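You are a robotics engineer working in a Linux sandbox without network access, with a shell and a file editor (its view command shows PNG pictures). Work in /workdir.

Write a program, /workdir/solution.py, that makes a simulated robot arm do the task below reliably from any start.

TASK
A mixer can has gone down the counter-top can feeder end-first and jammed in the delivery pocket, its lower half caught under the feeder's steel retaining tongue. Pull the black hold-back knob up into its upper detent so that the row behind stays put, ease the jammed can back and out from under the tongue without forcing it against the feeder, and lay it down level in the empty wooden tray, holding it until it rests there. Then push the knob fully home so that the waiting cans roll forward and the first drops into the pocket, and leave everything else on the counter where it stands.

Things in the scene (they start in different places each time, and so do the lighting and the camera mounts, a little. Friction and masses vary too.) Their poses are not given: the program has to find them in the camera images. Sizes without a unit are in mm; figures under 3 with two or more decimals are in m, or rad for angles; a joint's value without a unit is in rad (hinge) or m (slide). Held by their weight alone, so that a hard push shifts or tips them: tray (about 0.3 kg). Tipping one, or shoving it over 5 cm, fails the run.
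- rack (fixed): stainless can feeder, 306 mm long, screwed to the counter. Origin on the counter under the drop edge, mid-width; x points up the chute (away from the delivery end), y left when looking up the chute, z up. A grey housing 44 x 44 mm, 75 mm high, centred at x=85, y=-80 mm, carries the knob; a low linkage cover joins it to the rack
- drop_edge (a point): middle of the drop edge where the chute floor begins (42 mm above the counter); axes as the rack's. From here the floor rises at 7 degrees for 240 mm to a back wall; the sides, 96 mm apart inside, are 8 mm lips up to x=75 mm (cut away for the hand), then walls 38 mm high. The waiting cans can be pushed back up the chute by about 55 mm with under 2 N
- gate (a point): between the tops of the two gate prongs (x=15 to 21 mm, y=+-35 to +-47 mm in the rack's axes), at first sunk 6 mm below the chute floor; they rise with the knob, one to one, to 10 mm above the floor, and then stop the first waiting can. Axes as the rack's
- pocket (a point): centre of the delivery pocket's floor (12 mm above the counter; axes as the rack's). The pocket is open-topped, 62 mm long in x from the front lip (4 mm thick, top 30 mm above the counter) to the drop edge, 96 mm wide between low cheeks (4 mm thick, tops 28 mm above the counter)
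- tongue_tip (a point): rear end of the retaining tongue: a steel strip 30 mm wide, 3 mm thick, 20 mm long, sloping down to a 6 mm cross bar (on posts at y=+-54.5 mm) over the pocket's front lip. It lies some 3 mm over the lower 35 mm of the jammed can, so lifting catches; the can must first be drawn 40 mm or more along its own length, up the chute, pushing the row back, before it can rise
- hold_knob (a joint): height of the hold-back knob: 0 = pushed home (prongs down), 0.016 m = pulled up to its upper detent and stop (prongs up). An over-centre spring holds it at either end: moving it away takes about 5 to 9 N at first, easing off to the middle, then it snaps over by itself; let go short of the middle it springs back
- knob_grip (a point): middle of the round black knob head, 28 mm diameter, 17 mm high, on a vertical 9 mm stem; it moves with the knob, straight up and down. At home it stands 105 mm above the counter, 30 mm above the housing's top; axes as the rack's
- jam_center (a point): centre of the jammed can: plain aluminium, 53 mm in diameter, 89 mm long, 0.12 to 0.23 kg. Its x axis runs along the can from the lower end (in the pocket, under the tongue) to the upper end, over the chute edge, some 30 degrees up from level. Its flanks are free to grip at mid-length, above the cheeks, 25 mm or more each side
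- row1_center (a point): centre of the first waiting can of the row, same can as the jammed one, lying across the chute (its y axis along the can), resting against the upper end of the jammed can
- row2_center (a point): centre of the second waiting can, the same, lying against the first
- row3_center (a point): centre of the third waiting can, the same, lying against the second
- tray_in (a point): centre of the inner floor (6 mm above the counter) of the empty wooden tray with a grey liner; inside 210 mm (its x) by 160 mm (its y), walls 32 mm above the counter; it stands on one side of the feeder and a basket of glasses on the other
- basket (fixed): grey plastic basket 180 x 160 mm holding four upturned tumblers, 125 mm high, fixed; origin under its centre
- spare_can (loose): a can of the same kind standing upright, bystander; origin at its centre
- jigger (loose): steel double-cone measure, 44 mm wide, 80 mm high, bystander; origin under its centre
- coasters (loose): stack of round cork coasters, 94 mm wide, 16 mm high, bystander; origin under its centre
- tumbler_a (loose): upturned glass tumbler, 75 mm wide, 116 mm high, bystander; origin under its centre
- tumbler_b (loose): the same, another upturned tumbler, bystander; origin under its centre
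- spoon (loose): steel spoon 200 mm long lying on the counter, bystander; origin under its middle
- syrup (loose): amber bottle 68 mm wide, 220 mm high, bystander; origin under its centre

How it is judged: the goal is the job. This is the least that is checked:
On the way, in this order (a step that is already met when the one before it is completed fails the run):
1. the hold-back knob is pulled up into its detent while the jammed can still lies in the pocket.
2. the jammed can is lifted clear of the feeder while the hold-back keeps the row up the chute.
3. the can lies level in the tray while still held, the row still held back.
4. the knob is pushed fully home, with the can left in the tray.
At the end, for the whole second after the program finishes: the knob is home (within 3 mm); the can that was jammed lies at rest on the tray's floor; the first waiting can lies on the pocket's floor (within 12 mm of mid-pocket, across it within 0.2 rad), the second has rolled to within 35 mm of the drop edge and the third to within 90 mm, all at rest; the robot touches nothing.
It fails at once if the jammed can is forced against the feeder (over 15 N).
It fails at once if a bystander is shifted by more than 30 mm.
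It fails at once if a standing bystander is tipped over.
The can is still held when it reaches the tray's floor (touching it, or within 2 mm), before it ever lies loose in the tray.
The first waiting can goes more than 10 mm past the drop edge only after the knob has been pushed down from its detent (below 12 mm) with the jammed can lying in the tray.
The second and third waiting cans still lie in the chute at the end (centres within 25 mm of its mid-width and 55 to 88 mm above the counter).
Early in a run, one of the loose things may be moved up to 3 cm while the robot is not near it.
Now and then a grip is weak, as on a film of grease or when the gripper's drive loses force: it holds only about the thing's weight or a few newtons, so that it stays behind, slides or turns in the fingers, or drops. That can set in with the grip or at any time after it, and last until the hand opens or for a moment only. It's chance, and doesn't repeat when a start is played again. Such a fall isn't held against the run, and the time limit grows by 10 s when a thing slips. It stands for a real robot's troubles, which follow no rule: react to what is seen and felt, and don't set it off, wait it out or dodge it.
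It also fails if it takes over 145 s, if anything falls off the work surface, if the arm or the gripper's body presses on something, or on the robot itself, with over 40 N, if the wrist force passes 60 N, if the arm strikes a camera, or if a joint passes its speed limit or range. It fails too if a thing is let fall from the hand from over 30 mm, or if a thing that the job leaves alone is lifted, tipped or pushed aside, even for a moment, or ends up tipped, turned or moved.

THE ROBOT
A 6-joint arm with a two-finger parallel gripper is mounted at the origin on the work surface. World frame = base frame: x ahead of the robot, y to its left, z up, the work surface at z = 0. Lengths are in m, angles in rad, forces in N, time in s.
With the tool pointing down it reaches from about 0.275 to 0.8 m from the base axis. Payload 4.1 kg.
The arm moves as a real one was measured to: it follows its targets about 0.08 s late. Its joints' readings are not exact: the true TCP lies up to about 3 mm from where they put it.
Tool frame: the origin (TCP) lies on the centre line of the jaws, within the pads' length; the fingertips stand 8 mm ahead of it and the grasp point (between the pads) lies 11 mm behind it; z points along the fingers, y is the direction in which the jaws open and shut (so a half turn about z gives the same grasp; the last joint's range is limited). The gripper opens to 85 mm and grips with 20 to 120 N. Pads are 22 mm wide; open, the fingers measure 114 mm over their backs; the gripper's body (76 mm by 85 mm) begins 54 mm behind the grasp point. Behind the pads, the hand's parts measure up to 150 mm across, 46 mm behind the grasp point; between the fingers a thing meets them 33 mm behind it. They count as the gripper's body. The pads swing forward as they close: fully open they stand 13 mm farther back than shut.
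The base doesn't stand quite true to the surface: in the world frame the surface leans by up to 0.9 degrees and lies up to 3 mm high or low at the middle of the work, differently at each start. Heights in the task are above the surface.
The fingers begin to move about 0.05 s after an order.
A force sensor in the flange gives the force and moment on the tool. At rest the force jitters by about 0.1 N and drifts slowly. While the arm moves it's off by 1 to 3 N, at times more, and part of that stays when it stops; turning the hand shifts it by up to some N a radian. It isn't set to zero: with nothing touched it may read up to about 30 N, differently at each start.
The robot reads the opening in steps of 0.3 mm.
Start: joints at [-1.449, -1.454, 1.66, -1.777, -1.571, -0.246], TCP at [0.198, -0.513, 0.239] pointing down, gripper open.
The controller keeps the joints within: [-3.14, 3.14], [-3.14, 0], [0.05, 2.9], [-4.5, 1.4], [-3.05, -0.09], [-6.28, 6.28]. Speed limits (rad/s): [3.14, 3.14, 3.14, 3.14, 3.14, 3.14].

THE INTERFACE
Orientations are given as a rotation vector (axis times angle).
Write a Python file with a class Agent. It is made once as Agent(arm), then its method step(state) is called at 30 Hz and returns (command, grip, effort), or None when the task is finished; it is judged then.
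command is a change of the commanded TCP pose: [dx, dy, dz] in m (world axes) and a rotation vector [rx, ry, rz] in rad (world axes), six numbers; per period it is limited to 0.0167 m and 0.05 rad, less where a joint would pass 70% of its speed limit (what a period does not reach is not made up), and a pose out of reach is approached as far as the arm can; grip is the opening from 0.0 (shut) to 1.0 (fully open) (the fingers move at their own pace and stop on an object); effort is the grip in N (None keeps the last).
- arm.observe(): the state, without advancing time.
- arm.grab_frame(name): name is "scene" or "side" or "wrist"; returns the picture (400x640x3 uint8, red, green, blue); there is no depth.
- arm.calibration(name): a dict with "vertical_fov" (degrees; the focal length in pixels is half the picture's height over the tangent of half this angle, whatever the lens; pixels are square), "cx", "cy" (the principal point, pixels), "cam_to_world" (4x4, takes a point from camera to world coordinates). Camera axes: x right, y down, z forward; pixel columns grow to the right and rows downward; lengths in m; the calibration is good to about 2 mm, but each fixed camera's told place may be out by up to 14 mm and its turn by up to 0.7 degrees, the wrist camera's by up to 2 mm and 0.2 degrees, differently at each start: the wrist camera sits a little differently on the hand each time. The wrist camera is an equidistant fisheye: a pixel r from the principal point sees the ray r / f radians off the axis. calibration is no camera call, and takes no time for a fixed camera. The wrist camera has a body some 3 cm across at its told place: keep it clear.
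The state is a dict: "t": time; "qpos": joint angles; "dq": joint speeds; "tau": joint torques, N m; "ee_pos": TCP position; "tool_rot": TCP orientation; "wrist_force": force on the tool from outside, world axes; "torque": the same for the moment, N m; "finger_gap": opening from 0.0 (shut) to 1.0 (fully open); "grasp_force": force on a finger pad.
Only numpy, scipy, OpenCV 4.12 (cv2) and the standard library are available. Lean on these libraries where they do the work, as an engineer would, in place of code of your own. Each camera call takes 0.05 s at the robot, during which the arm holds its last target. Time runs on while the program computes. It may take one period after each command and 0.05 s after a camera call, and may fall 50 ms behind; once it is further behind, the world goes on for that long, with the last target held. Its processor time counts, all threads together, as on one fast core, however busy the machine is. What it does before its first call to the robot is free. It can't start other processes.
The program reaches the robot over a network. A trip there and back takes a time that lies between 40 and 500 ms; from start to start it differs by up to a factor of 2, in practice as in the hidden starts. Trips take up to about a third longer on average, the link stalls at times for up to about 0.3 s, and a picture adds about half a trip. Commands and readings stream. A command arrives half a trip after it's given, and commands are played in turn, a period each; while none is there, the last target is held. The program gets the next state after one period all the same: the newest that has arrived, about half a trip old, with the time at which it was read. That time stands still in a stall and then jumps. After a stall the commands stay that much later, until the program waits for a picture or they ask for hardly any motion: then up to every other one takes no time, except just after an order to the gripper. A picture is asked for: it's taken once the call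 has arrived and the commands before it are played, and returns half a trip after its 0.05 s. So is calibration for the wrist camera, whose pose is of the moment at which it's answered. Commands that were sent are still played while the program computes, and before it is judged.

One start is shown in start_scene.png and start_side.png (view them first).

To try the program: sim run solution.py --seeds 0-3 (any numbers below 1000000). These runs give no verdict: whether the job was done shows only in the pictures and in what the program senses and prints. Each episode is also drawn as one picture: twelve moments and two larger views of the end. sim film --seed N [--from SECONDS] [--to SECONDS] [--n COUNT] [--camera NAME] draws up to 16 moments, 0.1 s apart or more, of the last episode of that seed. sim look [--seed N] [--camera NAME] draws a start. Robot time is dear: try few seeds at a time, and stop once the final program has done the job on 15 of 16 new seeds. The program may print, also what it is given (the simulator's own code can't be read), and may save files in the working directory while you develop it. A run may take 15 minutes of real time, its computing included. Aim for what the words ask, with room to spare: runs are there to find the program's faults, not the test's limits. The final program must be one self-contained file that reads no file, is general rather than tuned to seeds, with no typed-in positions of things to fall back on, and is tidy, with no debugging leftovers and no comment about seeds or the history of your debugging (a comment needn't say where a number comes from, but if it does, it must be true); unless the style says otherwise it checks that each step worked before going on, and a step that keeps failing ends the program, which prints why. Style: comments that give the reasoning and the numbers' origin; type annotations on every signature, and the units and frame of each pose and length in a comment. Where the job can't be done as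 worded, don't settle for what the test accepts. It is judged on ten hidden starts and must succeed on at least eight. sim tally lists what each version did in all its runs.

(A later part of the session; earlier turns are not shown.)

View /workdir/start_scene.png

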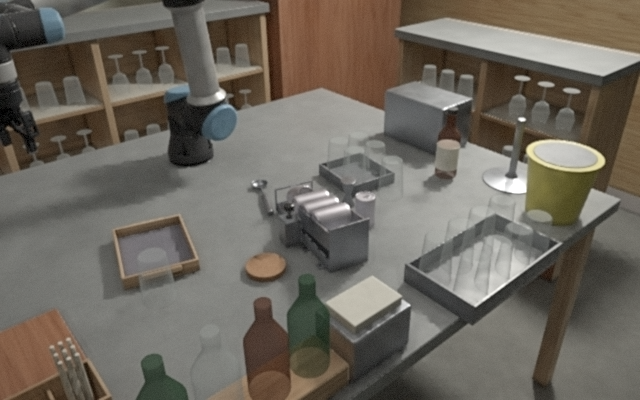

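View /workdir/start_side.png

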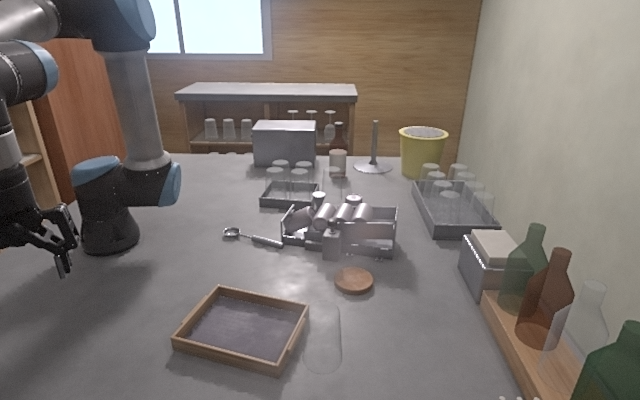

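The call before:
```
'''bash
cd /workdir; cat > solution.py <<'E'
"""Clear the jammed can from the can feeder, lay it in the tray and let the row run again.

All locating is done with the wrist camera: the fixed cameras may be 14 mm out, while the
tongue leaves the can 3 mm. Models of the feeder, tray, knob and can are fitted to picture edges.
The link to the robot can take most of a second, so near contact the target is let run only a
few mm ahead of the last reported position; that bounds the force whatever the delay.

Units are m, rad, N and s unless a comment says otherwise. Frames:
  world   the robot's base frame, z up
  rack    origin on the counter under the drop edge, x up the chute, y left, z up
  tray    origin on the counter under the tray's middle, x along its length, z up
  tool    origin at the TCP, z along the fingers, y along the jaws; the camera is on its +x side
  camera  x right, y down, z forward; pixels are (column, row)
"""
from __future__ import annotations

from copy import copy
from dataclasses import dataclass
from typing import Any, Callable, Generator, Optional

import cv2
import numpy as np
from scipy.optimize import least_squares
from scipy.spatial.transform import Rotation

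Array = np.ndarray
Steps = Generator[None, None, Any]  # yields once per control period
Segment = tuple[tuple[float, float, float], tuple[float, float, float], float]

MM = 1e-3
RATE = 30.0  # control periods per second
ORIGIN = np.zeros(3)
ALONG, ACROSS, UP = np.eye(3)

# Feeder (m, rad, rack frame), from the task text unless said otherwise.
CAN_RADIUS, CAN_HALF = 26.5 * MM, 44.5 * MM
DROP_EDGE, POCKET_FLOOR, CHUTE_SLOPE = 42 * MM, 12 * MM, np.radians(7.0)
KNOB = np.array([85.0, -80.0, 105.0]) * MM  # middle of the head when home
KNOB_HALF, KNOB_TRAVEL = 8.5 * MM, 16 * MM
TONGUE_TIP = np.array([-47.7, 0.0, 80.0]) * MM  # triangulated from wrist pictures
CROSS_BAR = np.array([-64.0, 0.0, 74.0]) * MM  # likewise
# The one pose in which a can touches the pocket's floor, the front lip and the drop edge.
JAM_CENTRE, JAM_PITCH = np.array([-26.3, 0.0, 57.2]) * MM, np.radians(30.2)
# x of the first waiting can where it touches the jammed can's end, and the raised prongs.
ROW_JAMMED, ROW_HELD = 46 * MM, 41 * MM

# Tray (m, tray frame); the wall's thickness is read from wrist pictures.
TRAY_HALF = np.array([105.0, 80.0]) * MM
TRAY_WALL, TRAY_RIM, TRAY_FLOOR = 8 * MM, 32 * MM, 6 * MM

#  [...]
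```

def make_lines(segments: list[Segment], piece: float) -> Lines:
    """Cut (start, end, width) segments into pieces about piece long; all arguments in mm."""
    rows = []
    for start, end, width in segments:
        span = np.subtract(end, start)
        n = round(np.linalg.norm(span) / piece)
        rows += [np.r_[start + span * (i + 0.5) / n, span / n, width / 2] for i in range(n)]
    table = np.array(rows) * MM
    return Lines(table[:, :3], table[:, 3:6], table[:, 6])


def rectangle(x: float, y: float, z: float, half_x: float, half_y: float, width: float) -> list[Segment]:
    """Sides (mm) of a level rectangle about (x, y, z), without the corners."""
    short_x, short_y = half_x - 4 - width / 2, half_y - 4 - width / 2
    return ([((x - short_x, y + s, z), (x + short_x, y + s, z), width) for s in (-half_y, half_y)]
            + [((x + s, y - short_y, z), (x + s, y + short_y, z), width) for s in (-half_x, half_x)])


# mm, rack frame; from the task text, completed by triangulation from wrist pictures.
RACK_LINES = make_lines(
    [((75, y, 89.2), (236, y, 109), 3.6) for y in (-49.8, 49.8)]  # chute walls
    + [((0, y, 49.8), (70, y, 58.4), 3.6) for y in (-49.8, 49.8)]  # chute lips
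    + [((-60, y, 28), (-6, y, 28), 3.6) for y in (-50, 50)]  # pocket cheeks
    + [((-64, -48, 30), (-64, 48, 30), 3.6),  # front lip
       ((243, -48, 119), (243, 48, 119), 3.6),  # back wall
       ((-64, -54, 74), (-64, 54, 74), 5.5)]  # cross bar
    + rectangle(85, -80, 74.5, 22, 22, 0.0), 12.0)  # knob housing
TRAY_LINES = make_lines(rectangle(0, 0, TRAY_RIM / MM, *(TRAY_HALF + TRAY_WALL / 2) / MM, TRAY_WALL / MM), 16.0)
# Cross bar, front lip and tongue (m, rack frame): their straight edges would pass for the can's end.
FRONT_PARTS = np.vstack(
    [np.linspace(CROSS_BAR - 0.057 * ACROSS, CROSS_BAR + 0.057 * ACROSS, 60),
     np.linspace([-0.064, -0.05, 0.029], [-0.064, 0.05, 0.029], 50)]
    + [np.linspace(CROSS_BAR, TONGUE_TIP - 2 * MM * ALONG, 8) + y * MM * ACROSS for y in range(-12, 13, 4)])


def feeder_hides(points: Array, eye: Array) -> Array:
    """Which points the cans, the housing or the knob hide from the eye (all m, rack frame)."""
    rays = points[:, None] + unit(eye - points)[:, None] * np.arange(4, 130, 5)[:, None] * MM
    solid = np.any([can.contains(rays, 1.5 * MM) for can in [JAM, *row(ROW_JAMMED)]], axis=0)
    off = rays - KNOB
    solid |= (np.abs(off[..., :2]).max(-1) < 22 * MM) & (rays[..., 2] < 75 * MM)
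    solid |= (np.hypot(off[..., 0], off[..., 1]) < 16 * MM) & (np.abs(off[..., 2]) < 11 * MM)
    return solid.any(1)


def search_counter(view: View, image: Array, lines: Lines, yaws: Array, low: Array,
                   high: Array) -> tuple[Pose, float]:
    """Best upright pose (world) of a thing with its origin within low..high (m, xy), and its score.

    The picture is warped onto level planes at the lines' heights. There a shift of the thing is a
    shift of the picture, so that all positions are scored at once.
    """
    cell = 3 * MM
    pad = int(np.linalg.norm(lines.mid[:, :2], axis=1).max() / cell) + 2
    nx, ny = ((high - low) / cell).astype(int) + 1
    xy = np.dstack(np.meshgrid(*(start + ((np.arange(2 * n + 4 * pad) - 0.5) / 2 - pad) * cell
                                 for start, n in zip(low, (nx, ny)))))
    levels = np.round(lines.mid[:, 2] / (12 * MM)).astype(int)
    fields = {}
    for level in np.unique(levels):
        plane = np.dstack([xy, np.full(xy.shape[:2], lines.mid[levels == level, 2].mean())])
        field = cv2.GaussianBlur(edge_field(sample(image, view.project(plane)), 4.0), (0, 0), 1.5)
        field = cv2.resize(field, None, fx=0.5, fy=0.5, interpolation=cv2.INTER_AREA)
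        fields[level] = cv2.split(field * view.sees(plane[::2, ::2])[..., None])
    results = []
    for yaw in yaws:
        turn = pose_of(ORIGIN, yaw * UP)
        cells = np.round(turn(lines.mid)[:, :2] / cell).astype(int) + pad
        normals = np.arctan2(lines.extent[:, 1], lines.extent[:, 0]) + yaw + np.pi / 2
        total = np.zeros((ny, nx), np.float32)
        for (i, j), level, normal in zip(cells, levels, normals):
            for part, weight in zip(fields[level], (np.cos(2 * normal), np.sin(2 * normal))):
                cv2.scaleAdd(part[j:j + ny, i:i + nx], weight, total, total)
        _, score, _, at = cv2.minMaxLoc(total)
        results.append((turn.shifted(np.r_[low + np.array(at) * cell, 0.0]), score / len(cells)))
    return max(results, key=lambda result: result[1])


def match_lines(view: View, image: Array, lines: Lines, pose: Pose, shown: Array,
                reach: float) -> tuple[Array, Array, Array]:
    """Look for each shown piece within reach (pixels) of where the pose (world) puts it.

    Returns the pieces found (m, the thing's frame), their pixels and their normals in the picture.
    """
    mid, extent = pose(lines.mid), lines.extent @ pose.rot.T
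    pixels = view.project(mid[:, None] + extent[:, None] * np.linspace(-0.4, 0.4, 5)[:, None])
    normal = unit(pixels[:, -1] - pixels[:, 0]) @ np.array([[0.0, 1.0], [-1.0, 0.0]])
    border = view.project(mid + unit(np.cross(extent, UP)) * lines.half_width[:, None])
    half = np.abs(np.sum((border - pixels[:, 2]) * normal, 1))[:, None]
    offsets = np.arange(-reach, reach + 0.01, 0.25)

    def brightness(at: Array) -> Array:
        return sample(image, pixels[:, :, None] + (at[..., None] * normal[:, None])[:, None]).mean(1)

    rise = brightness(offsets - half + 0.8) - brightness(offsets - half - 0.8)
    fall = brightness(offsets + half - 0.8) - brightness(offsets + half + 0.8)
    strength = np.where(lines.half_width[:, None] > 0, np.sqrt(rise.clip(0) * fall.clip(0)), np.abs(rise))
    pick = np.argmax(strength * np.exp(-0.5 * (offsets / reach) ** 2), 1)
    found = shown & (strength[np.arange(len(pick)), pick] > 4) & (pick > 0) & (pick < len(offsets) - 1)
    return lines.mid[found], (pixels[:, 2] + offsets[pick, None] * normal)[found], normal[found]


def fit_lines(views: list[View], images: list[Array], lines: Lines, guess: Pose,
              hides: Callable[[Array, Array], Array], free_mount: bool) -> tuple[Pose, Pose, float]:
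    """Refine a thing's pose (world) and, if free, the camera's pose on the hand (tool frame).

    Returns both, and the share of the visible pieces that lie within a pixel of their match.
    """
    # Expected errors (m, rad) of the thing's position and turn, then of the camera's mount.
    # Height, lean and mount follow the limits in the task text.
    spread = np.array([0.05, 0.05, 0.004, 0.008, 0.008, 0.3] + ([0.0012] * 3 + [0.003] * 3) * free_mount)
    told = views[0].mount

    def unpack(x: Array) -> tuple[Pose, Pose]:
        p = x * spread
        thing = pose_of(guess.pos + p[:3], np.r_[p[3:5], 0.0]) @ pose_of(ORIGIN, (guess.yaw + p[5]) * UP)
        return thing, (told @ pose_of(p[6:9], p[9:]) if free_mount else told)

    def misses(x: Array, matches: list[tuple[Array, Array, Array]]) -> Array:
        thing, mount = unpack(x)
        return np.concatenate([np.sum((view.remounted(mount).project(thing(mid)) - pixels) * normal, 1)
                               for view, (mid, pixels, normal) in zip(views, matches)])

    def residuals(x: Array, matches: list[tuple[Array, Array, Array]], softness: float) -> Array:
        miss = misses(x, matches) / softness  # Cauchy loss on the matches, none on the prior
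        return np.r_[np.sign(miss) * np.sqrt(np.log1p(miss**2)), x]

    shown = [view.sees(guess(lines.mid - lines.extent / 2)) & view.sees(guess(lines.mid + lines.extent / 2))
             & ~hides(lines.mid, guess.inv()(view.eye)) for view in views]
    x = np.zeros(len(spread))
    for reach in (8.0, 5.0, 3.0, 2.5):
        thing, mount = unpack(x)
        matches = [match_lines(view.remounted(mount), image, lines, thing, visible, reach)
                   for view, image, visible in zip(views, images, shown)]
        x = least_squares(residuals, x, args=(matches, reach / 3), max_nfev=12).x
    return *unpack(x), np.sum(np.abs(misses(x, matches)) < 1) / max(1, np.sum(shown))


# ---------------------------------------------------------------------------- can and knob

@dataclass(frozen=True)
class Drum:
    """A cylinder with tapered ends (m); the tapers are read from wrist pictures."""
    radius: float
    half: float  # half length
    rim: float  # radius of the end faces
    shoulder: float  # distance from the middle at which the taper begins
    streaks: float  # weight of the lengthwise streaks that a polished body shows


CAN_SHAPE = Drum(CAN_RADIUS, CAN_HALF, 22.5 * MM, 38 * MM, 0.4)
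KNOB_SHAPE = Drum(14 * MM, 8 * MM, 11.5 * MM, 5 * MM, 0.0)


def drum_outline(shape: Drum, centres: Array, axes: Array, eye: Array) -> tuple[Array, Array, Array]:
    """For n poses of a drum, the points at which the eye sees edges, their directions and weights.

    All in m, world frame.
    """
    c, a = centres[:, None], axes[:, None]
    height = np.sum((eye - c) * a, -1, keepdims=True)
    outward = eye - c - height * a
    distance = np.linalg.norm(outward, axis=-1, keepdims=True) + 1e-9
    u = outward / distance
    v = np.cross(a, u)
    parts = []

    def radial(angle: Array) -> Array:
        return np.cos(angle) * u + np.sin(angle) * v

    def add(offset: Array, tangent: Array, weight: Any) -> None:
        parts.append((c + offset, np.broadcast_to(tangent, offset.shape),
                      np.broadcast_to(weight, offset.shape[:2] + (1,))))

    graze = np.arccos(np.minimum(shape.radius / distance, 1.0))
    stations = np.linspace(-0.94, 0.94, 9)[:, None] * shape.shoulder
    for share in (-1, -0.55, -0.2, 0.2, 0.55, 1):  # the two flanks and the streaks between them
        add(stations * a + shape.radius * radial(share * graze), a, 1.0 if abs(share) == 1 else shape.streaks)
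    neck, taper = shape.half - shape.shoulder, shape.radius - shape.rim
    arc = np.linspace(-1.1, 1.1, 7)[:, None]
    for end in (-1, 1):
        slant = (end * height - shape.half) / distance  # positive when this end faces the eye
        near, far = radial(arc), radial(arc + np.pi)
        add(np.where(slant < -neck / taper, end * shape.shoulder * a + shape.radius * near,
                     end * shape.half * a + shape.rim * near), np.cross(a, near), 1.0)
        # Seen edge-on, both halves of a rim fall on one line, which must not count twice.
        add(end * shape.half * a + shape.rim * far, np.cross(a, far), np.clip(slant / 0.2, 0, 1))
        turn = np.arccos(np.clip(shape.radius / distance - slant * taper / neck, -1, 1))
        for side in (radial(turn), radial(-turn)):
            add(end * (shape.half - neck / 2) * a + (shape.radius - taper / 2) * side,
                unit(end * neck * a - taper * side), 1.5)
    points, tangents, weights = (np.concatenate(part, 1) for part in zip(*parts))
    return points, tangents, weights[..., 0]


def drum_evidence(views: list[View], shape: Drum, centres: Array, axes: Array, broad: bool = False) -> Array:
    """How well the pictures' edges follow each of n drum poses (m, world): 0 by chance, 1 at best."""
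    total, seen, whole = 0.0, 0.0, 0.0
    for view in views:
        points, tangents, weights = drum_outline(shape, centres, axes, view.eye)
        pixels = view.project(points)
        shown = weights * view.sees(points) * sample(view.usable, pixels)
        tx, ty = np.moveaxis(unit(view.project(points + tangents * MM) - pixels), -1, 0)
        field = sample(view.broad_edges if broad else view.sharp_edges, pixels)
        total += np.sum(shown * (field[..., 0] * (ty**2 - tx**2) - field[..., 1] * 2 * tx * ty), 1)
        seen += shown.sum(1)
        whole += weights.sum(1)
    return total / (0.75 * seen + 0.25 * whole)  # hidden parts cost a little, or a sliver could win


def best_fit(score: Callable[[Array, bool], Array], seeds: Array, step: Array, keep: int) -> tuple[Array, float]:
    """Maximise score(rows of parameters, broad) from the best few of seeds lying about step apart.

    The score has many local peaks and is cheap only in bulk, so the starts climb side by side by
    shrinking random steps instead of by a gradient method.
    """
    values = np.concatenate([score(part, True) for part in np.array_split(seeds, len(seeds) // 2000 + 1)])
    starts = []
    while len(starts) < keep and np.isfinite(values.max()):
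        starts.append(seeds[np.argmax(values)])
        values[np.all(np.abs(seeds - starts[-1]) <= 1.5 * step, 1)] = -np.inf
    best = np.array(starts)
    random = np.random.default_rng(0)
    for size, broad in ((0.8, True), (0.5, True), (0.5, False), (0.3, False), (0.2, False), (0.1, False)):
        tries = best[:, None] + random.normal(size=(len(best), 50, len(step))) * step * size
        tries[:, 0] = best
        values = score(tries.reshape(-1, len(step)), broad).reshape(len(best), -1)
        best = tries[np.arange(len(best)), values.argmax(1)]
    return best[values.max(1).argmax()], float(values.max())


def fit_can(views: list[View], frame: Pose, seeds: Array, step: Array, keep: int) -> tuple[Can, float]:
    """The can (in frame) that the views show best, and its evidence.

    Seeds and step are rows of x, y, z (m), pitch and yaw (rad) in that frame; a step of 0 fixes one.
    """
    def score(p: Array, broad: bool) -> Array:
        return drum_evidence(views, CAN_SHAPE, frame(p[:, :3]), direction(p[:, 3], p[:, 4]) @ frame.rot.T, broad)

    best, evidence = best_fit(score, seeds, step, keep)
    return Can(best[:3], direction(best[3], best[4])), evidence


def fit_held(view: View, before: Can, may_turn: bool) -> Can:
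    """The can between the pads (tool frame), given where it was before.

    Flat pads leave it three freedoms: to slide along its axis, to slide across it, and to turn
    about the jaws' line. One picture gives the last two only roughly, so the earlier pose
    stands unless another is clearly better.
    """
    def unpack(p: Array) -> tuple[Array, Array]:
        axes = direction(p[:, 2], 0.0)
        return p[:, :1] * axes + p[:, 1:2] * np.cross(axes, ACROSS), axes

    def change(p: Array) -> Array:
        return np.sum(((p - old) / [4 * MM, 3 * MM, 0.05]) ** 2, -1)

    def score(p: Array, broad: bool) -> Array:
        centres, axes = unpack(p)
        evidence = drum_evidence([view], CAN_SHAPE, view.tool(centres), axes @ view.tool.rot.T, broad)
        off_pads = ((p[:, 1] - old[1]) / (12 * MM)) ** 2
        return evidence - 0.03 * off_pads + (0.0 if broad else 0.06 * np.exp(-0.5 * change(p)))

    old = np.array([before.centre @ before.axis, before.centre @ np.cross(before.axis, ACROSS), before.pitch])
    slides = np.arange(-48, 49, 3) * MM
    if may_turn:
        seeds, step = grid(slides, np.arange(-15, 10, 4) * MM, np.arange(-1.52, 1.55, 0.08)), [3 * MM, 4 * MM, 0.08]
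    else:
        seeds, step = grid(slides, old[1], old[2]), [3 * MM, 1 * MM, 0.015]
    fits = [best_fit(score, seeds, np.array(step), 12),
            best_fit(score, old[None], np.array([2 * MM, 1 * MM, 0.02]), 1)]
    new = max(fits, key=lambda fit: fit[1])[0]
    if change(new) < 4 or not may_turn:
        new[1:] = old[1:]
    centres, axes = unpack(new[None])
    return Can(centres[0], axes[0])


def feeder_rests() -> Array:
    """Rows of x, z (m) and pitch (rad), rack frame, at which a lengthwise can is borne by the feeder."""
    first = row(ROW_HELD)[0].centre
    profile = np.vstack([
        np.linspace(CROSS_BAR, TONGUE_TIP, 5),
        np.linspace([-0.064, 0, 0.030], [-0.062, 0, POCKET_FLOOR], 4),
        np.linspace([-0.062, 0, POCKET_FLOOR], [0, 0, POCKET_FLOOR], 16),
        np.linspace([0, 0, DROP_EDGE], first - CAN_RADIUS * UP, 8),
        first + CAN_RADIUS * direction(np.linspace(0, np.pi, 16), 0.0)])
    poses = grid(np.arange(-50, 41, 5) * MM, np.arange(45, 136, 5) * MM, np.arange(-0.2, 1.2, 0.1))
    dx, dz = profile[:, 0] - poses[:, :1], profile[:, 2] - poses[:, 1:2]
    cos, sin = np.cos(poses[:, 2:]), np.sin(poses[:, 2:])
    clearance = np.maximum(np.abs(dx * cos + dz * sin) - CAN_HALF, np.abs(dz * cos - dx * sin) - CAN_RADIUS)
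    # It must not sink into anything, and must touch something on each side of its centre.
    borne = [np.where(side * dx > -5 * MM, clearance, 1.0).min(1) < 5 * MM for side in (-1, 1)]
    return poses[(clearance.min(1) > -5 * MM) & borne[0] & borne[1]]


# ---------------------------------------------------------------------------- motion

class Robot:
    """The arm's target (world), its fingers, and moves that take one yield per period."""

    def __init__(self, arm: Any) -> None:
        self.arm = arm
        self.lens = arm.calibration("wrist")
        self.state = arm.observe()
        self.target = self.tool
        camera = np.array(self.lens["cam_to_world"])
        self.told_mount = self.tool.inv() @ Pose(camera[:3, :3], camera[:3, 3])  # camera in the tool frame
        self.mount = self.told_mount
        self.opening = FULL_GAP  # ordered gap (m)

    @property
    def tool(self) -> Pose:
        """The last reported tool pose (world)."""
        return pose_of(self.state["ee_pos"], self.state["tool_rot"])

    @property
    def gap(self) -> float:
        """The last reported distance between the pads (m)."""
        return self.state["finger_gap"] * FULL_GAP

    @property
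    def force(self) -> Array:
        """The last reported wrist force (N, world); only its changes mean anything."""
        return np.array(self.state["wrist_force"])

    def hold(self, seconds: float) -> Steps:
        """Keep the target."""
        for _ in range(round(seconds * RATE)):
            yield

    def settle(self, seconds: float = 0.2) -> Steps:
        """Hold, then wait until the readings have caught up with all that was ordered."""
        yield from self.hold(seconds)
        self.arm.calibration("wrist")  # answered only once the commands before it are played
        self.state = self.arm.observe()

    def look(self) -> Generator[None, None, View]:
        """Take a wrist picture at rest."""
        yield from self.hold(0.3)  # the arm follows 0.08 s late
        rgb = self.arm.grab_frame("wrist")
        self.state = self.arm.observe()
        for _ in range(int(RATE)):  # in a stall, the newest reading may date from the move before
            if np.abs(self.state["dq"]).max() < 0.02:
                break
            yield
        return View(rgb, self.tool, self.mount, self.lens, self.gap)

    def move(self, goal: Pose, speed: float = 0.3) -> Steps:
        """Go straight to a tool pose (world) through free space, at up to speed (m/s)."""
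        start = self.target
        turn = goal.yaw - start.yaw
        tilt = Rotation.from_matrix(start.rot.T @ pose_of(ORIGIN, -turn * UP).rot @ goal.rot).as_rotvec()
        distance = np.linalg.norm(goal.pos - start.pos)
        angle = np.hypot(turn, np.linalg.norm(tilt))
        # The cubic peaks at 1.5 times its mean speed. 1.1 rad/s and 1 m/s^2 keep within what the
        # controller passes in a period, so that the target is never lost track of.
        seconds = max(1.5 * distance / speed, 1.5 * angle / 1.1, np.sqrt(6 * distance / 1.0))
        for time in np.linspace(0, 1, int(seconds * RATE) + 3)[1:]:
            share = time**2 * (3 - 2 * time)
            rot = pose_of(ORIGIN, share * turn * UP).rot @ start.rot @ pose_of(ORIGIN, share * tilt).rot
            self.target = Pose(rot, start.pos + share * (goal.pos - start.pos))
            yield

    def feel(self, offset: Array, speed: float, lead: float, rest: Array, limit: float) -> Generator[None, None, bool]:
        """Move by offset (m, world) at up to speed (m/s); True if stopped by force.

        It stops when the force differs from rest by limit (N), and the target keeps within
        lead (m) of the reported position. Arm and hand yield about 1 mm per 15 N.
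        """
        start, way, length = self.target, unit(offset), np.linalg.norm(offset)
        done, waited = 0.0, 0
        while done < length:
            if np.linalg.norm(self.force - rest) > limit or waited > 3 * RATE:
                return True
            allowed = min(length, done + speed / RATE, (self.tool.pos - start.pos) @ way + lead)
            waited = 0 if allowed > done + 0.01 * MM else waited + 1
            done = max(done, allowed)
            self.target = start.shifted(done * way)
            yield
        return False

    def set_fingers(self, opening: float) -> Steps:
        """Order a gap (m) and wait until the fingers stand still."""
        self.opening = opening
        yield from self.settle(0.6)
        for _ in range(10):
            before = self.gap
            yield from self.hold(0.1)
            if abs(self.gap - before) < 0.5 * MM:
                break

    def grip(self, width: float) -> Generator[None, None, bool]:
        """Close on a thing of this width (m), afresh if the pads press too lightly; True if gripped."""
        for _ in range(3):
            yield from self.set_fingers(0.0)
            if abs(self.gap - width) > 5 * MM:
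                return False
            if self.state["grasp_force"] > 0.5 * GRIP_FORCE:
                return True
            print(f"Weak grip ({self.state['grasp_force']:.0f} N): gripping again.")
            yield from self.set_fingers(width + 15 * MM)
        return False


# ---------------------------------------------------------------------------- the job

class Job:
    """The task from survey to last check."""

    # Tool pose (world) from which the wrist camera takes in all the counter that the arm can reach ahead.
    SURVEY = hand_pose(np.array([0.57, 0.0, 0.40]), np.pi)
    # Tool poses (rack frame). The first two are a quarter turn apart, which tells an error of the
    # camera's mount from one of the feeder's place. The third is 0.1 m short of the grasp and
    # leans with it; it sees the knob from the side.
    FROM_ABOVE = hand_pose(np.array([0.05, 0.0, TRAVEL_HEIGHT]), np.pi)
    FROM_KNOB_SIDE = hand_pose(np.array([0.04, 0.02, TRAVEL_HEIGHT]), -np.pi / 2)
    FROM_FRONT = hand_pose(np.array([-0.075, 0.0, 0.165]), np.pi, JAM_PITCH)

    def __init__(self, robot: Robot) -> None:
        self.robot = robot
        self.rack = self.tray = pose_of(ORIGIN, ORIGIN)  # world; set by the survey
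        self.rack_views: list[View] = []  # the first is the survey
        self.held = Can(-GRIP_DEPTH * UP, ALONG)  # tool frame
        self.over_feeder = True  # where a lost can is looked for first

    def run(self) -> Steps:
        yield from self.survey()
        view = yield from self.raise_knob()
        can = self.jammed_can(view)
        if can is None:
            raise Failure("no jammed can is seen in the pocket")
        for _ in range(6):
            try:
                can = can or (yield from self.find_can())
                yield from self.take(can)
                yield from self.carry()
                yield from self.lay()
                break
            except Slipped as reason:
                print(f"{self.robot.state['t']:.0f} s: {reason}.")
                can = None
        else:
            raise Failure("the can slipped six times")
        yield from self.release_row()
        print("Done: the can lies in the tray, the knob is home and the first can is in the pocket.")

    # ---- locating

    def look_from(self, station: Pose) -> Generator[None, None, View]:
        """A picture from a tool pose (rack frame), with the feeder's front parts masked."""
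        yield from self.robot.move(self.rack @ station)
        view = yield from self.robot.look()
        view.ignore(self.rack(FRONT_PARTS), 3 * MM)
        return view

    def survey(self) -> Steps:
        """Find the feeder and the tray anywhere in reach, then measure the feeder from close by."""
        yield from self.robot.move(self.SURVEY, 0.35)
        view = yield from self.robot.look()
        self.rack, rack_score = search_counter(view, view.grey, RACK_LINES, np.radians(np.arange(-60, 61, 2.5)),
                                               np.array([0.35, -0.3]), np.array([0.75, 0.3]))
        self.tray, tray_score = search_counter(view, view.yellow, TRAY_LINES, np.radians(np.arange(-90, 90, 4)),
                                               np.array([0.25, -0.55]), np.array([0.75, 0.55]))
        if min(rack_score, tray_score) < 0.25:
            raise Failure(f"feeder or tray not found (scores {rack_score:.2f} and {tray_score:.2f})")
        self.rack_views = [view]
        for station in (self.FROM_ABOVE, self.FROM_KNOB_SIDE):
            self.rack_views.append((yield from self.look_from(station)))
        self.fit_rack(self.rack_views)

    def fit_rack(self, views: list[View]) -> None:
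        """Refine the feeder's pose together with the camera's mount."""
        views = [view.remounted(self.robot.told_mount) for view in views]
        self.rack, self.robot.mount, agreement = fit_lines(
            views, [view.grey for view in views], RACK_LINES, self.rack, feeder_hides, True)
        if agreement < 0.35:
            raise Failure(f"the feeder's model does not fit the pictures ({agreement:.0%} of its edges)")

    def counter_height(self, point: Array) -> float:
        """z (m, world) of the counter under a point (m, world), by the plane the feeder stands on."""
        return float(self.rack(self.rack.inv()(point) * [1, 1, 0])[2])

    def fit_tray(self, view: View, can: Can) -> None:
        """Measure the tray afresh, as it may have been moved; the can (world) hides part of it."""
        near = self.tray.pos[:2]
        guess, _ = search_counter(view, view.yellow, TRAY_LINES, self.tray.yaw + np.radians(np.arange(-15, 16, 3)),
                                  near - 0.05, near + 0.05)
        guess = guess.shifted(self.counter_height(guess.pos) * UP)
        in_the_way = can.moved(guess.inv())

        def hides(points: Array, eye: Array) -> Array:
            return in_the_way.contains(np.linspace(points, eye, 40), 2 * MM).any(0)

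        self.tray, _, agreement = fit_lines([view], [view.red], TRAY_LINES, guess, hides, False)
        if agreement < 0.3:
            raise Failure(f"the tray's model does not fit the picture ({agreement:.0%} of its rim)")

    def jammed_can(self, view: View) -> Optional[Can]:
        """The can (world) if it lies in the jam, where it is free only to shift and turn sideways."""
        x, _, z = JAM_CENTRE
        seeds = grid(x, np.arange(-15, 16, 2) * MM, z, JAM_PITCH, np.arange(-0.15, 0.16, 0.05))
        can, evidence = fit_can([view], self.rack, seeds, np.array([0, 2 * MM, 0, 0, 0.05]), 4)
        return can.moved(self.rack) if evidence > CAN_SEEN + 0.07 else None

    def find_can(self) -> Generator[None, None, Can]:
        """Find the can (world) after a slip, beginning with the likelier place."""
        robot = self.robot
        yield from robot.set_fingers(FULL_GAP)
        yield from robot.move(robot.target.shifted(-0.05 * robot.target.rot[:, 2]), 0.15)
        searches = [self.search_feeder, self.search_loose]
        for search in (searches if self.over_feeder else searches[::-1]) * 2:
            can = yield from search()
            if can is not None:
                return can
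        raise Failure("the can that slipped cannot be found")

    def rise(self) -> Steps:
        """Go straight up to the height at which the empty hand clears everything."""
        here = self.robot.target
        yield from self.robot.move(here.shifted(max(0.0, TRAVEL_HEIGHT - here.pos[2]) * UP))

    def search_feeder(self) -> Generator[None, None, Optional[Can]]:
        """The can (world) if it lies lengthwise in or on the feeder."""
        if np.linalg.norm(self.robot.target.pos - self.rack(self.FROM_FRONT.pos)) > 0.12:
            yield from self.rise()
        front = yield from self.look_from(self.FROM_FRONT)
        can = self.jammed_can(front)
        if can is not None:
            return can
        yield from self.rise()
        side = yield from self.look_from(self.FROM_KNOB_SIDE)
        seeds = np.array([(x, y, z, pitch, yaw) for x, z, pitch in feeder_rests()
                          for y, yaw in grid(np.arange(-36, 37, 6) * MM, np.arange(-0.45, 0.46, 0.15))])
        can, evidence = fit_can([front, side], self.rack, seeds, np.array([5 * MM, 5 * MM, 5 * MM, 0.08, 0.1]), 25)
        return can.moved(self.rack) if evidence > CAN_SEEN else None

    def search_loose(self) -> Generator[None, None, Optional[Can]]:
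        """The can (world) if it lies on the counter or in the tray."""
        robot = self.robot
        yield from self.rise()
        yield from robot.move(self.SURVEY)
        now = yield from robot.look()
        before = self.rack_views[0].remounted(robot.mount)
        # Only places that look different from the survey are tried, and what already looked like
        # a can then (the spare can, a tumbler seen aslant) is discounted.
        places = grid(np.arange(0.25, 0.85, 0.006), np.arange(-0.6, 0.6, 0.006), CAN_RADIUS + TRAY_FLOOR / 2)
        x, y, _ = self.rack.inv()(places).T
        places = places[now.sees(places) & ~((x > -0.08) & (x < 0.26) & (np.abs(y) < 0.07))]
        change = cv2.blur(np.abs(now.grey - before.grey * np.median(now.grey / (before.grey + 1))), (21, 21))
        places = places[np.argsort(-sample(change, now.project(places)[:, None])[:, 0])[:900]]
        seeds = np.array([(*place, yaw) for place in places for yaw in np.arange(0, np.pi, 0.25)])

        def score(p: Array, broad: bool) -> Array:
            new, old = (drum_evidence([view], CAN_SHAPE, p[:, :3], direction(0 * p[:, 3], p[:, 3]), broad)
                        for view in (now, before))
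            return new - old.clip(0)

        spot, evidence = best_fit(score, seeds, np.array([6 * MM, 6 * MM, 0, 0.2]), 20)
        return (yield from self.inspect(spot[:3])) if evidence > CAN_SEEN / 2 else None

    def inspect(self, spot: Array) -> Generator[None, None, Optional[Can]]:
        """Measure a can (world) lying near spot (m, world) from two sides; None if it is not there at rest."""
        views = []
        for side in (-1, 1):  # with the TCP 60 mm beyond it, the can lies clear of the fingers in the picture
            yield from self.robot.move(hand_pose(np.r_[spot[:2] + [0.06, 0.04 * side], TRAVEL_HEIGHT], np.pi))
            views.append((yield from self.robot.look()))
        around = np.arange(-40, 41, 5) * MM
        frame = pose_of(np.r_[spot[:2], self.counter_height(spot)], ORIGIN)
        seeds = grid(around, around, CAN_RADIUS + np.array([0, TRAY_FLOOR]), 0, np.arange(0, np.pi, 0.13))
        can, evidence = fit_can(views, frame, seeds, np.array([5 * MM, 5 * MM, 3 * MM, 0.06, 0.1]), 20)
        if evidence < CAN_SEEN:
            return None
        can = can.moved(frame)
        if np.linalg.norm(can.centre - self.tray.pos) < 0.1:  # its fall may have shifted the tray
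            self.fit_tray(views[-1], can)
        return can

    # ---- the knob

    def at_knob(self, height: float) -> Pose:
        """Tool pose (world) height (m) above the home knob's middle, jaws along the chute to clear the row."""
        return self.rack @ hand_pose(KNOB + height * UP, -np.pi / 2)

    def knob_is_up(self, view: View) -> bool:
        """Whether a picture from the front shows the knob nearer its detent than home."""
        offsets = grid([-MM, 0, MM], [-MM, 0, MM], np.arange(-4, 21) * MM)
        evidence = drum_evidence([view], KNOB_SHAPE, self.rack(KNOB + offsets), np.tile(UP, (len(offsets), 1)))
        return bool(offsets[evidence.argmax(), 2] > KNOB_TRAVEL / 2)

    def raise_knob(self) -> Generator[None, None, View]:
        """Pull the knob into its detent; returns the picture from the front that confirms it."""
        robot = self.robot
        for _ in range(4):
            robot.opening = 60 * MM
            yield from robot.move(self.at_knob(0.05))
            yield from robot.move(self.at_knob(-2 * MM), 0.1)
            if (yield from robot.grip(2 * KNOB_SHAPE.radius)):
                # Half a millimetre short of the stop: the spring does the rest.
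                yield from robot.feel((KNOB_TRAVEL - 0.5 * MM) * UP, 0.02, 8 * MM, robot.force, 25.0)
                yield from robot.hold(0.3)
            robot.opening = 60 * MM
            yield from robot.hold(0.6)
            yield from robot.move(self.at_knob(0.07), 0.15)
            robot.opening = FULL_GAP
            view = yield from self.look_from(self.FROM_FRONT)
            self.fit_rack(self.rack_views + [view])  # the leaning view fixes the height better
            view = view.remounted(robot.mount)
            if self.knob_is_up(view):
                return view
            print("The knob stayed down: pulling again.")
            yield from robot.move(self.at_knob(0.07))
        raise Failure("the knob will not stay up")

    def release_row(self) -> Steps:
        """Press the knob home with the shut fingertips, which needs no grip, and check the row."""
        robot = self.robot
        home = KNOB_HALF + 8 * MM  # the tips stand 8 mm ahead of the TCP
        for _ in range(3):
            robot.opening = 0.0
            yield from robot.move(self.at_knob(0.08))
            yield from robot.move(self.at_knob(home + KNOB_TRAVEL + 5 * MM), 0.12)
            yield from robot.settle()
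            rest = robot.force
            # Briskly until the knob has snapped over, then gently until its seat is felt.
            yield from robot.feel(-(KNOB_TRAVEL + 1.5 * MM) * UP, 0.02, 8 * MM, rest, 20.0)
            yield from robot.settle()
            yield from robot.feel(-9 * MM * UP, 0.005, 1.5 * MM, rest, 6.0)
            yield from robot.settle()
            left = self.rack.inv()(robot.tool.pos)[2] - KNOB[2] - home
            yield from robot.move(self.at_knob(0.07), 0.15)
            robot.opening = FULL_GAP
            yield from robot.hold(0.7)  # the row rolls
            view = yield from self.look_from(self.FROM_KNOB_SIDE)
            if left < 5 * MM and self.row_delivered(view):
                return
            print("The row has not come forward: pressing again.")
        raise Failure("the knob is not home, or the first can has not dropped into the pocket")

    def row_delivered(self, view: View) -> bool:
        """Whether a can lies across the pocket and the last one has left its place up the chute."""
        seeds = grid(np.arange(-37, -24, 2) * MM, 0, POCKET_FLOOR + CAN_RADIUS, 0, np.pi / 2)
        step = np.array([2 * MM, 2 * MM, 0, 0, 0.03])
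        _, in_pocket = fit_can([view], self.rack, seeds, step, 2)
        _, left_behind = fit_can([view], self.rack, np.r_[row(ROW_HELD)[2].centre, 0, np.pi / 2][None], step, 1)
        return in_pocket > CAN_SEEN > left_behind

    # ---- the can

    def check_held(self) -> None:
        """Raise Slipped if the fingers have closed past the can."""
        if self.robot.gap < 2 * CAN_RADIUS - 8 * MM:
            raise Slipped("the can left the fingers")

    def watch_held(self, may_turn: bool = True) -> Generator[None, None, View]:
        """Take a picture and update the can's pose in the hand; it cannot turn under the tongue."""
        view = yield from self.robot.look()
        self.check_held()
        if not may_turn:
            view.ignore(self.rack(FRONT_PARTS), 3 * MM)
        self.held = fit_held(view, self.held, may_turn)
        return view

    def take(self, can: Can) -> Steps:
        """Grip the can (world) at mid-length, square to its axis, and lift it clear."""
        robot = self.robot
        in_rack = can.moved(self.rack.inv())
        self.over_feeder = bool(-0.07 < in_rack.centre[0] < 0.24 and abs(in_rack.centre[1]) < 0.05)
        # The camera goes on the end that is nearer the robot, which in the feeder is the lower one.
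        can = Can(can.centre, can.axis * np.sign(can.axis[:2] @ can.centre[:2]))
        lean = np.clip(can.pitch, -MAX_LEAN, MAX_LEAN)
        grasp = hand_pose(can.centre, np.arctan2(-can.axis[1], -can.axis[0]), lean)
        ahead = grasp.rot[:, 2]
        grasp = grasp.shifted(GRIP_DEPTH * ahead)
        self.held = Can(-GRIP_DEPTH * UP, -grasp.rot.T @ can.axis)

        robot.opening = FULL_GAP
        if np.linalg.norm(in_rack.centre[::2] - JAM_CENTRE[::2]) < MM:  # the jam: the way in is known to be free
            yield from robot.move(grasp.shifted(-0.05 * ahead))
            yield from robot.move(grasp, 0.08)
        else:
            yield from self.reach_fallen(grasp)
        yield from robot.settle()
        rest = robot.force
        if not (yield from robot.grip(2 * CAN_RADIUS)):
            raise Slipped("the can was not gripped")
        if self.over_feeder:
            yield from self.ease_out(can.axis, rest)
        else:
            yield from robot.move(robot.target.shifted(0.04 * UP), 0.08)
        yield from self.watch_held()

    def reach_fallen(self, grasp: Pose) -> Steps:
        """Feel the way to a grasp (world) of a fallen can, first rolling it off a tray wall if need be."""
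        robot = self.robot
        ahead, sideways = grasp.rot[:, 2], grasp.rot[:, 1]
        shift = 0.0 if self.over_feeder else self.room_for_fingers(grasp)
        yield from robot.move(grasp.shifted((TRAVEL_HEIGHT - grasp.pos[2]) * UP - 0.04 * ahead))
        yield from robot.move(grasp.shifted(-0.025 * ahead), 0.12)
        yield from robot.settle()
        rest = robot.force
        way = [grasp.pos + shift * sideways]
        if shift:  # open, the tips stand 5 mm behind the TCP: they pass over the rim, yet meet the can's flank
            over_rim = np.r_[grasp.pos[:2], self.tray.pos[2] + TRAY_RIM]
            way = [over_rim, over_rim + shift * sideways] + way
        for point in way:
            if (yield from robot.feel(point - robot.target.pos, 0.025, 4 * MM, rest, 8.0)):
                yield from robot.move(robot.target.shifted(-0.01 * ahead))
                raise Slipped("the fingers met something on the way to the can")

    def room_for_fingers(self, grasp: Pose) -> float:
        """Least shift (m) of a grasp (world) along its jaws at which the fingers close clear of the tray's walls."""
        sweep = grid([-0.013, 0.013], np.linspace(-FINGER_BACK, FINGER_BACK, 25), 0)
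        x, y, _ = self.rack.inv()(grasp(sweep)).T
        if np.any((x > -0.07) & (x < 0.25) & (np.abs(y) < 0.058)):
            raise Failure("the can lies against the feeder, where the fingers cannot get round it")
        for shift in sorted(np.arange(-48, 49, 3) * MM, key=abs):
            beyond = (np.abs(self.tray.inv()(grasp(sweep + shift * ACROSS))[:, :2]) - TRAY_HALF).max(1)
            if np.all(beyond < -3 * MM) or np.all(beyond > 2 * TRAY_WALL + 3 * MM):  # wall and handle
                return shift
        raise Failure("the can lies against the tray, where the fingers cannot get round it")

    def ease_out(self, axis: Array, rest: Array) -> Steps:
        """Draw the gripped can along its axis (world) from under the tongue, then lift it off the row.

        rest is the wrist force (N) with the hand empty.
        """
        robot = self.robot
        start, gripped = robot.target, self.held

        def remaining() -> float:
            can = self.held.moved(self.rack.inv() @ robot.target)
            return draw_needed(Can(can.centre, -can.axis))

        def set_back(reason: str) -> Steps:
            # Let go where it stood, rather than have the row shoot it back under the tongue.
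            advance = (robot.target(self.held.centre) - start(gripped.centre)) @ axis
            if advance > 4 * MM:
                yield from robot.feel(-(advance - 3 * MM) * axis, 0.025, 8 * MM, rest, FEEDER_FORCE + 2)
            raise Slipped(reason)

        # A weak grip feels just like a good one, as the row resists with only a few N. So the can
        # is looked at, first while the pads would still be on it had it stayed behind.
        for stage in range(4):
            if remaining() < 2 * MM:
                break
            if stage == 0:  # rising 1.5 mm on the way puts it midway between drop edge and tongue
                offset = min(remaining(), 16 * MM) * axis - 1.5 * MM * start.rot[:, 2]
            else:
                offset = remaining() * axis
            blocked = yield from robot.feel(offset, 0.018, (7 if stage else 5) * MM, rest, FEEDER_FORCE)
            yield from self.watch_held(may_turn=False)
            if blocked:
                yield from set_back("the can met resistance in the feeder")
            if np.linalg.norm(self.held.centre - gripped.centre) > 7 * MM:
                yield from set_back("the can slid in the fingers")
        else:
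            yield from set_back("the can does not come out from under the tongue")

        # Slowly enough that the row follows the can's underside down to the prongs and does not jump them.
        drawn = robot.target
        for height, speed, lead in ((12 * MM, 0.02, 7 * MM), (40 * MM, 0.035, 20 * MM)):
            if (yield from robot.feel(height * UP, speed, lead, rest, FEEDER_FORCE)):
                yield from robot.move(drawn.shifted(0.3 * (robot.tool.pos - drawn.pos)), 0.03)
                raise Slipped("the can caught on the way up")
        yield from robot.move(robot.target.shifted(25 * MM * UP), 0.1)

    def holding_level(self, over: Array, bottom: float, yaw: float) -> Pose:
        """Tool pose (world) heading yaw (rad) that holds the can as level as the hand may lean.

        The can's centre is over the point over, its lowest point at z = bottom (m, world).
        """
        tool = hand_pose(ORIGIN, yaw, np.clip(-self.held.pitch, -MAX_LEAN, MAX_LEAN))
        can = self.held.moved(tool)
        return tool.shifted(np.r_[over[:2] - can.centre[:2], bottom - can.bottom])

    def tray_heading(self) -> float:
        """Tool yaw (rad, world) that puts the can across the tray, leaving its length for the fingers."""
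        return (self.tray.yaw + np.pi / 2) % np.pi + np.pi

    def carry(self) -> Steps:
        """Bring the can over the tray, end first so that it would not roll far if it fell."""
        robot = self.robot
        low = CARRY_CLEARANCE - self.held.moved(robot.target).bottom
        if self.over_feeder:
            if low > 25 * MM:  # it hangs lower than it was gripped
                yield from robot.move(robot.target.shifted(low * UP), 0.15)
            # By the feeder's front, which keeps the way clear of what stands at its sides.
            front = self.rack(CROSS_BAR - 0.03 * ALONG)
            yield from robot.move(self.holding_level(front, CARRY_CLEARANCE, self.tray_heading()))
            self.check_held()
            self.over_feeder = False
        else:
            yield from robot.move(robot.target.shifted(low * UP), 0.2)
        yield from robot.move(self.holding_level(self.tray.pos, CARRY_CLEARANCE, self.tray_heading()), 0.25)
        view = yield from self.watch_held()
        self.fit_tray(view, self.held.moved(view.tool))

    def lay(self) -> Steps:
        """Lower the can until the tray bears it level, let go, and see that it lies there."""
        robot = self.robot
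        floor = self.tray.pos[2] + TRAY_FLOOR
        for _ in range(4):
            # Look again from just above the floor: it may have slid on the way down.
            yield from robot.move(self.holding_level(self.tray.pos, floor + 18 * MM, self.tray_heading()), 0.15)
            yield from self.watch_held()
            yield from robot.move(self.holding_level(self.tray.pos, floor + 6 * MM, self.tray_heading()), 0.05)
            yield from self.touch_down(floor)
            view = yield from self.watch_held()
            if abs(self.held.moved(view.tool).pitch) < 0.09:
                break
            print("The can is not level: laying it again.")
            yield from robot.move(robot.target.shifted(15 * MM * UP), 0.05)
        else:
            raise Failure("the can will not lie level in the tray")
        yield from robot.set_fingers(70 * MM)
        yield from robot.move(robot.target.shifted(-0.05 * robot.target.rot[:, 2]), 0.12)
        robot.opening = FULL_GAP
        yield from robot.move(hand_pose(np.r_[self.tray.pos[:2], TRAVEL_HEIGHT], self.tray_heading()))
        view = yield from robot.look()
        seeds = grid(np.arange(-80, 81, 5) * MM, np.arange(-35, 36, 5) * MM, TRAY_FLOOR + CAN_RADIUS, 0,
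                     np.pi / 2 + np.arange(-0.3, 0.31, 0.15))
        if fit_can([view], self.tray, seeds, np.array([5 * MM, 5 * MM, MM, 0, 0.1]), 8)[1] < CAN_SEEN:
            raise Slipped("the can is not seen in the tray")

    def touch_down(self, floor: float) -> Steps:
        """Lower the can until the floor, at about z = floor (m, world), is felt; then ease the pressure."""
        robot = self.robot
        yield from robot.settle()
        self.check_held()
        rest = robot.force
        # A can that the hand cannot hold level has to be pressed until it turns in the fingers.
        press = 4.0 if abs(self.held.moved(robot.target).pitch) < 0.05 else 12.0
        # A weak grip lets the can ride up the pads unfelt, so the way ends with the tips just off the floor.
        lowest = floor + 15 * MM
        for _ in range(5):
            stopped = yield from robot.feel((lowest - robot.target.pos[2]) * UP, 0.006, 1.5 * MM, rest, press)
            yield from robot.settle()
            if not stopped or robot.force[2] - rest[2] > press:
                break
            rest = robot.force  # only the sensor's error in motion
        sag = max(0.0, robot.tool.pos[2] - robot.target.pos[2])
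        yield from robot.move(robot.target.shifted(0.7 * sag * UP))


class Agent:
    """Plays the job one control period at a time."""

    def __init__(self, arm: Any) -> None:
        self.robot = Robot(arm)
        self.steps = Job(self.robot).run()

    def step(self, state: dict[str, Any]) -> Optional[tuple[Array, float, float]]:
        """The change of the target (m and rad, world), the opening (0..1) and the grip (N); None at the end."""
        robot = self.robot
        robot.state, before = state, robot.target
        try:
            next(self.steps)
        except StopIteration:
            return None
        except Failure as reason:
            print(f"Stopped: {reason}.")
            return None
        turn = Rotation.from_matrix(robot.target.rot @ before.rot.T).as_rotvec()
        return np.r_[robot.target.pos - before.pos, turn], robot.opening / FULL_GAP, GRIP_FORCE
E
cat > hook.py <<'E'

# ---- development hooks
import pickle, os
np.set_printoptions(precision=3,suppress=True,linewidth=160)
REC=dict(pics=[],log=[]); G={}
FAULT=eval(open('fault.txt').read())
def T(): return '%5.1f'%G['r'].state['t']
_look=Robot.look
def look(self):
    v=yield from _look(self)
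    REC['pics'].append((T().strip(),v.rgb,self.lens,dict(self.state),v.mount.rot,v.mount.pos)); return v
Robot.look=look
def wrap(name,fmt):
    f=globals()[name]
    def g(*a):
        r=f(*a); print(T(),name,fmt(r)); return r
    globals()[name]=g
wrap('search_counter',lambda r:(r[0].pos,round(r[0].yaw,2),round(r[1],2)))
wrap('fit_lines',lambda r:(r[0].pos*1e3,round(float(r[2]),2)))
wrap('fit_can',lambda r:(r[0].centre*1e3,r[0].axis,round(r[1],2)))
wrap('fit_held',lambda r:(r.centre*1e3,round(r.pitch*57.3,1)))
_feel=Robot.feel
def feel(self,o,s,l,rest,lim):
    t=T(); g=_feel(self,o,s,l,rest,lim); m=0
    while True:
        try: next(g)
        except StopIteration as e: r=e.value; break
        m=max(m,np.linalg.norm(self.force-rest)); yield
    print(t,T(),'feel',(o*1e3).round(0),r,'peak %.1f'%m,'z %.1f'%(self.tool.pos[2]*1e3)); return r
Robot.feel=feel
_ji=Job.__init__
def ji(self,r): _ji(self,r); G['j']=self; G['r']=r
Job.__init__=ji
_step=Agent.step
def step(self,state):
    try: r=_step(self,state)
    except Exception:
        import traceback; traceback.print_exc(); r=None
    j=G['j']; rb=self.robot
    REC['log'].append(dict(state))
    if r is None:
        fn='d/run_%d.pk'%(j.rack.pos[0]*1e3); print('saved',fn)
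        pickle.dump((REC['log'],REC['pics'],dict(rack=(j.rack.rot,j.rack.pos),tray=(j.tray.rot,j.tray.pos))),open(fn,'wb')); return r
    if FAULT and 'done' not in G:
        if 'n' not in G and rb.opening==0 and 45*MM<rb.gap<58*MM:
            p=j.rack.inv()(rb.target.pos)*1e3; q=j.tray.inv()(rb.target.pos)*1e3
            if eval(FAULT[int(j.rack.pos[0]*200)%len(FAULT)] if isinstance(FAULT,list) else FAULT): G['n']=20; print(T(),'INJECTED DROP',p)
        if 'n' in G:
            G['n']-=1
            if G['n']==0: G['done']=1
            return r[0],60/85,r[2]
    return r
Agent.step=step
E
echo None > fault.txt; cat solution.py hook.py > dev.py
cat > t4.py <<'E'
import pickle,time
from solution import *
np.set_printoptions(precision=1,suppress=True,linewidth=160)
def load(f):
    log,pics,info=pickle.load(open(f,'rb'))
    return log,{n:View(im,pose_of(st['ee_pos'],st['tool_rot']),Pose(mr,mp),c,st['finger_gap']*.085) for n,im,c,st,mr,mp in pics},{k:Pose(*v) for k,v in info.items()}
if __name__=='__main__':
  print(len(feeder_rests()), draw_needed(JAM))
  for f in (5819,5619,6055,6072,5987):
    log,V,I=load('d/nom_%d.pk'%f); h=Can(np.array([.002,0,-.003]),ALONG)
    for n in ('grip','drawn','lifted','level','tray','low','touched'):
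        if n in('grip','drawn'): V[n].ignore(I['rack'](FRONT_PARTS),.003)
        t=time.time();h=fit_held(V[n],h,n not in('grip','drawn')); print(f,n,h.centre*1e3,round(h.pitch*57.3,1),round(time.time()-t,2))
    j=Job(None); j.rack=I['rack']; j.tray=I['tray']
    for n in('end','r2'):
        v=V[n].remounted(V['pre'].mount); v.ignore(j.rack(FRONT_PARTS),.003)
        st=np.array([2 * MM, 2 * MM, 0, 0, 0.03])
        print(n,fit_can([v],j.rack,grid(np.arange(-37, -24, 2) * MM, 0, POCKET_FLOOR + CAN_RADIUS, 0, np.pi / 2),st,2)[1],fit_can([v],j.rack,np.r_[row(ROW_HELD)[2].centre, 0, np.pi / 2][None],st,1)[1])
    j.fit_tray(V['tray'],Can(np.array([.002,0,-.003]),ALONG).moved(V['tray'].tool)); print('tray',j.tray.pos*1e3,I['tray'].pos*1e3,j.counter_height(j.tray.pos),V['touched'].tool.pos[2]-.0295)
E
python3 t4.py
```

```text
335 0.04447337402136007
5819 grip [ 1.9  0.  -3. ] 0.0 0.17
5819 drawn [40.3  0.  -3. ] 0.0 0.17
5819 lifted [33.7  0.  19.5] 26.6 0.54
5819 level [-8.8  0.   1.1] -59.4 0.54
5819 tray [31.6  0.  20.1] 36.5 0.63
5819 low [39.3  0.   1.3] 6.0 0.53
5819 touched [38.7  0.   1.3] 6.0 0.55
end 0.5384887358653724 0.10074754018980034
r2 0.33786779266972017 0.7200022748295243
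tray [ 501.3 -326.8    0.7] [ 501.3 -326.7    1.1] 0.0033273302913304323 0.004514630892731665
5619 grip [ 2.9  0.  -3. ] 0.0 0.18
5619 drawn [39.7  0.  -3. ] 0.0 0.17
5619 lifted [-10.3   0.  -11.6] -56.9 0.51
5619 level [-10.9   0.  -10.8] -56.9 0.49
5619 tray [31.4  0.  22.1] 34.3 0.51
5619 low [39.3  0.   2.2] 5.7 0.52
5619 touched [39.6  0.   2.3] 5.7 0.5
end 0.5413973846199615 0.08408047982825223
r2 0.3979705468836675 0.48714940410951724
tray [ 484.3 -337.4   -1.3] [ 482.5 -337.2   -6.7] -0.002150800196920523 -0.0005219718194050954
6055 grip [ 3.3  0.  -3. ] 0.0 0.19
6055 drawn [ 3.5  0.  -3. ] 0.0 0.17
6055 lifted [-6.   0.  -6.7] -59.0 0.53
6055 level [-4.9  0.  -8.7] -59.0 0.68
6055 tray [ 4.1  0.  -5.1] -0.1 0.67
6055 low [ 3.8  0.  -5.1] -0.1 0.55
6055 touched [ 3.6  0.  -5.1] -0.1 0.51
end 0.515319580768317 0.04710250537799797
r2 0.33910402603939815 0.5258436042743031
tray [ 448.2 -330.2   -9.9] [ 444.8 -330.8   -6.5] -0.003351785116981802 -0.003540236530861378
6072 grip [ 1.9  0.  -3. ] 0.0 0.18
6072 drawn [38.6  0.  -3. ] 0.0 0.18
6072 lifted [-7.5  0.  -6.3] -58.9 0.63
6072 level [29.7  0.  15. ] 32.9 0.55
6072 tray [32.1  0.  16.6] 32.9 0.56
6072 low [38.   0.   1.3] 7.4 0.56
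6072 touched [38.2  0.   1.3] 7.4 0.54
end 0.5202507006257591 0.07783029104087051
r2 0.38256855061630046 0.6149684253810557
tray [481.6 314.5   5.1] [482.2 313.8   0.7] 0.005447250067391111 0.0043334672731696056
5987 grip [ 2.2  0.  -3. ] 0.0 0.17
5987 drawn [ 2.4  0.  -3. ] 0.0 0.18
5987 lifted [-3.6 -0.  31.2] -59.2 0.53
5987 level [-2.1 -0.  28.6] -59.2 0.55
5987 tray [ 37.3   0.  -33. ] -56.5 0.52
5987 low [ 37.3   0.  -33. ] -56.5 0.51
5987 touched [ 37.4   0.  -33. ] -56.5 0.51
end 0.5686537674602742 0.020702835502326707
r2 0.33963210958907725 0.6658636415914901
tray [496.7 329.3   5.3] [496.5 329.1   1.6] 0.0023114336153868386 0.0032413600995144162
```

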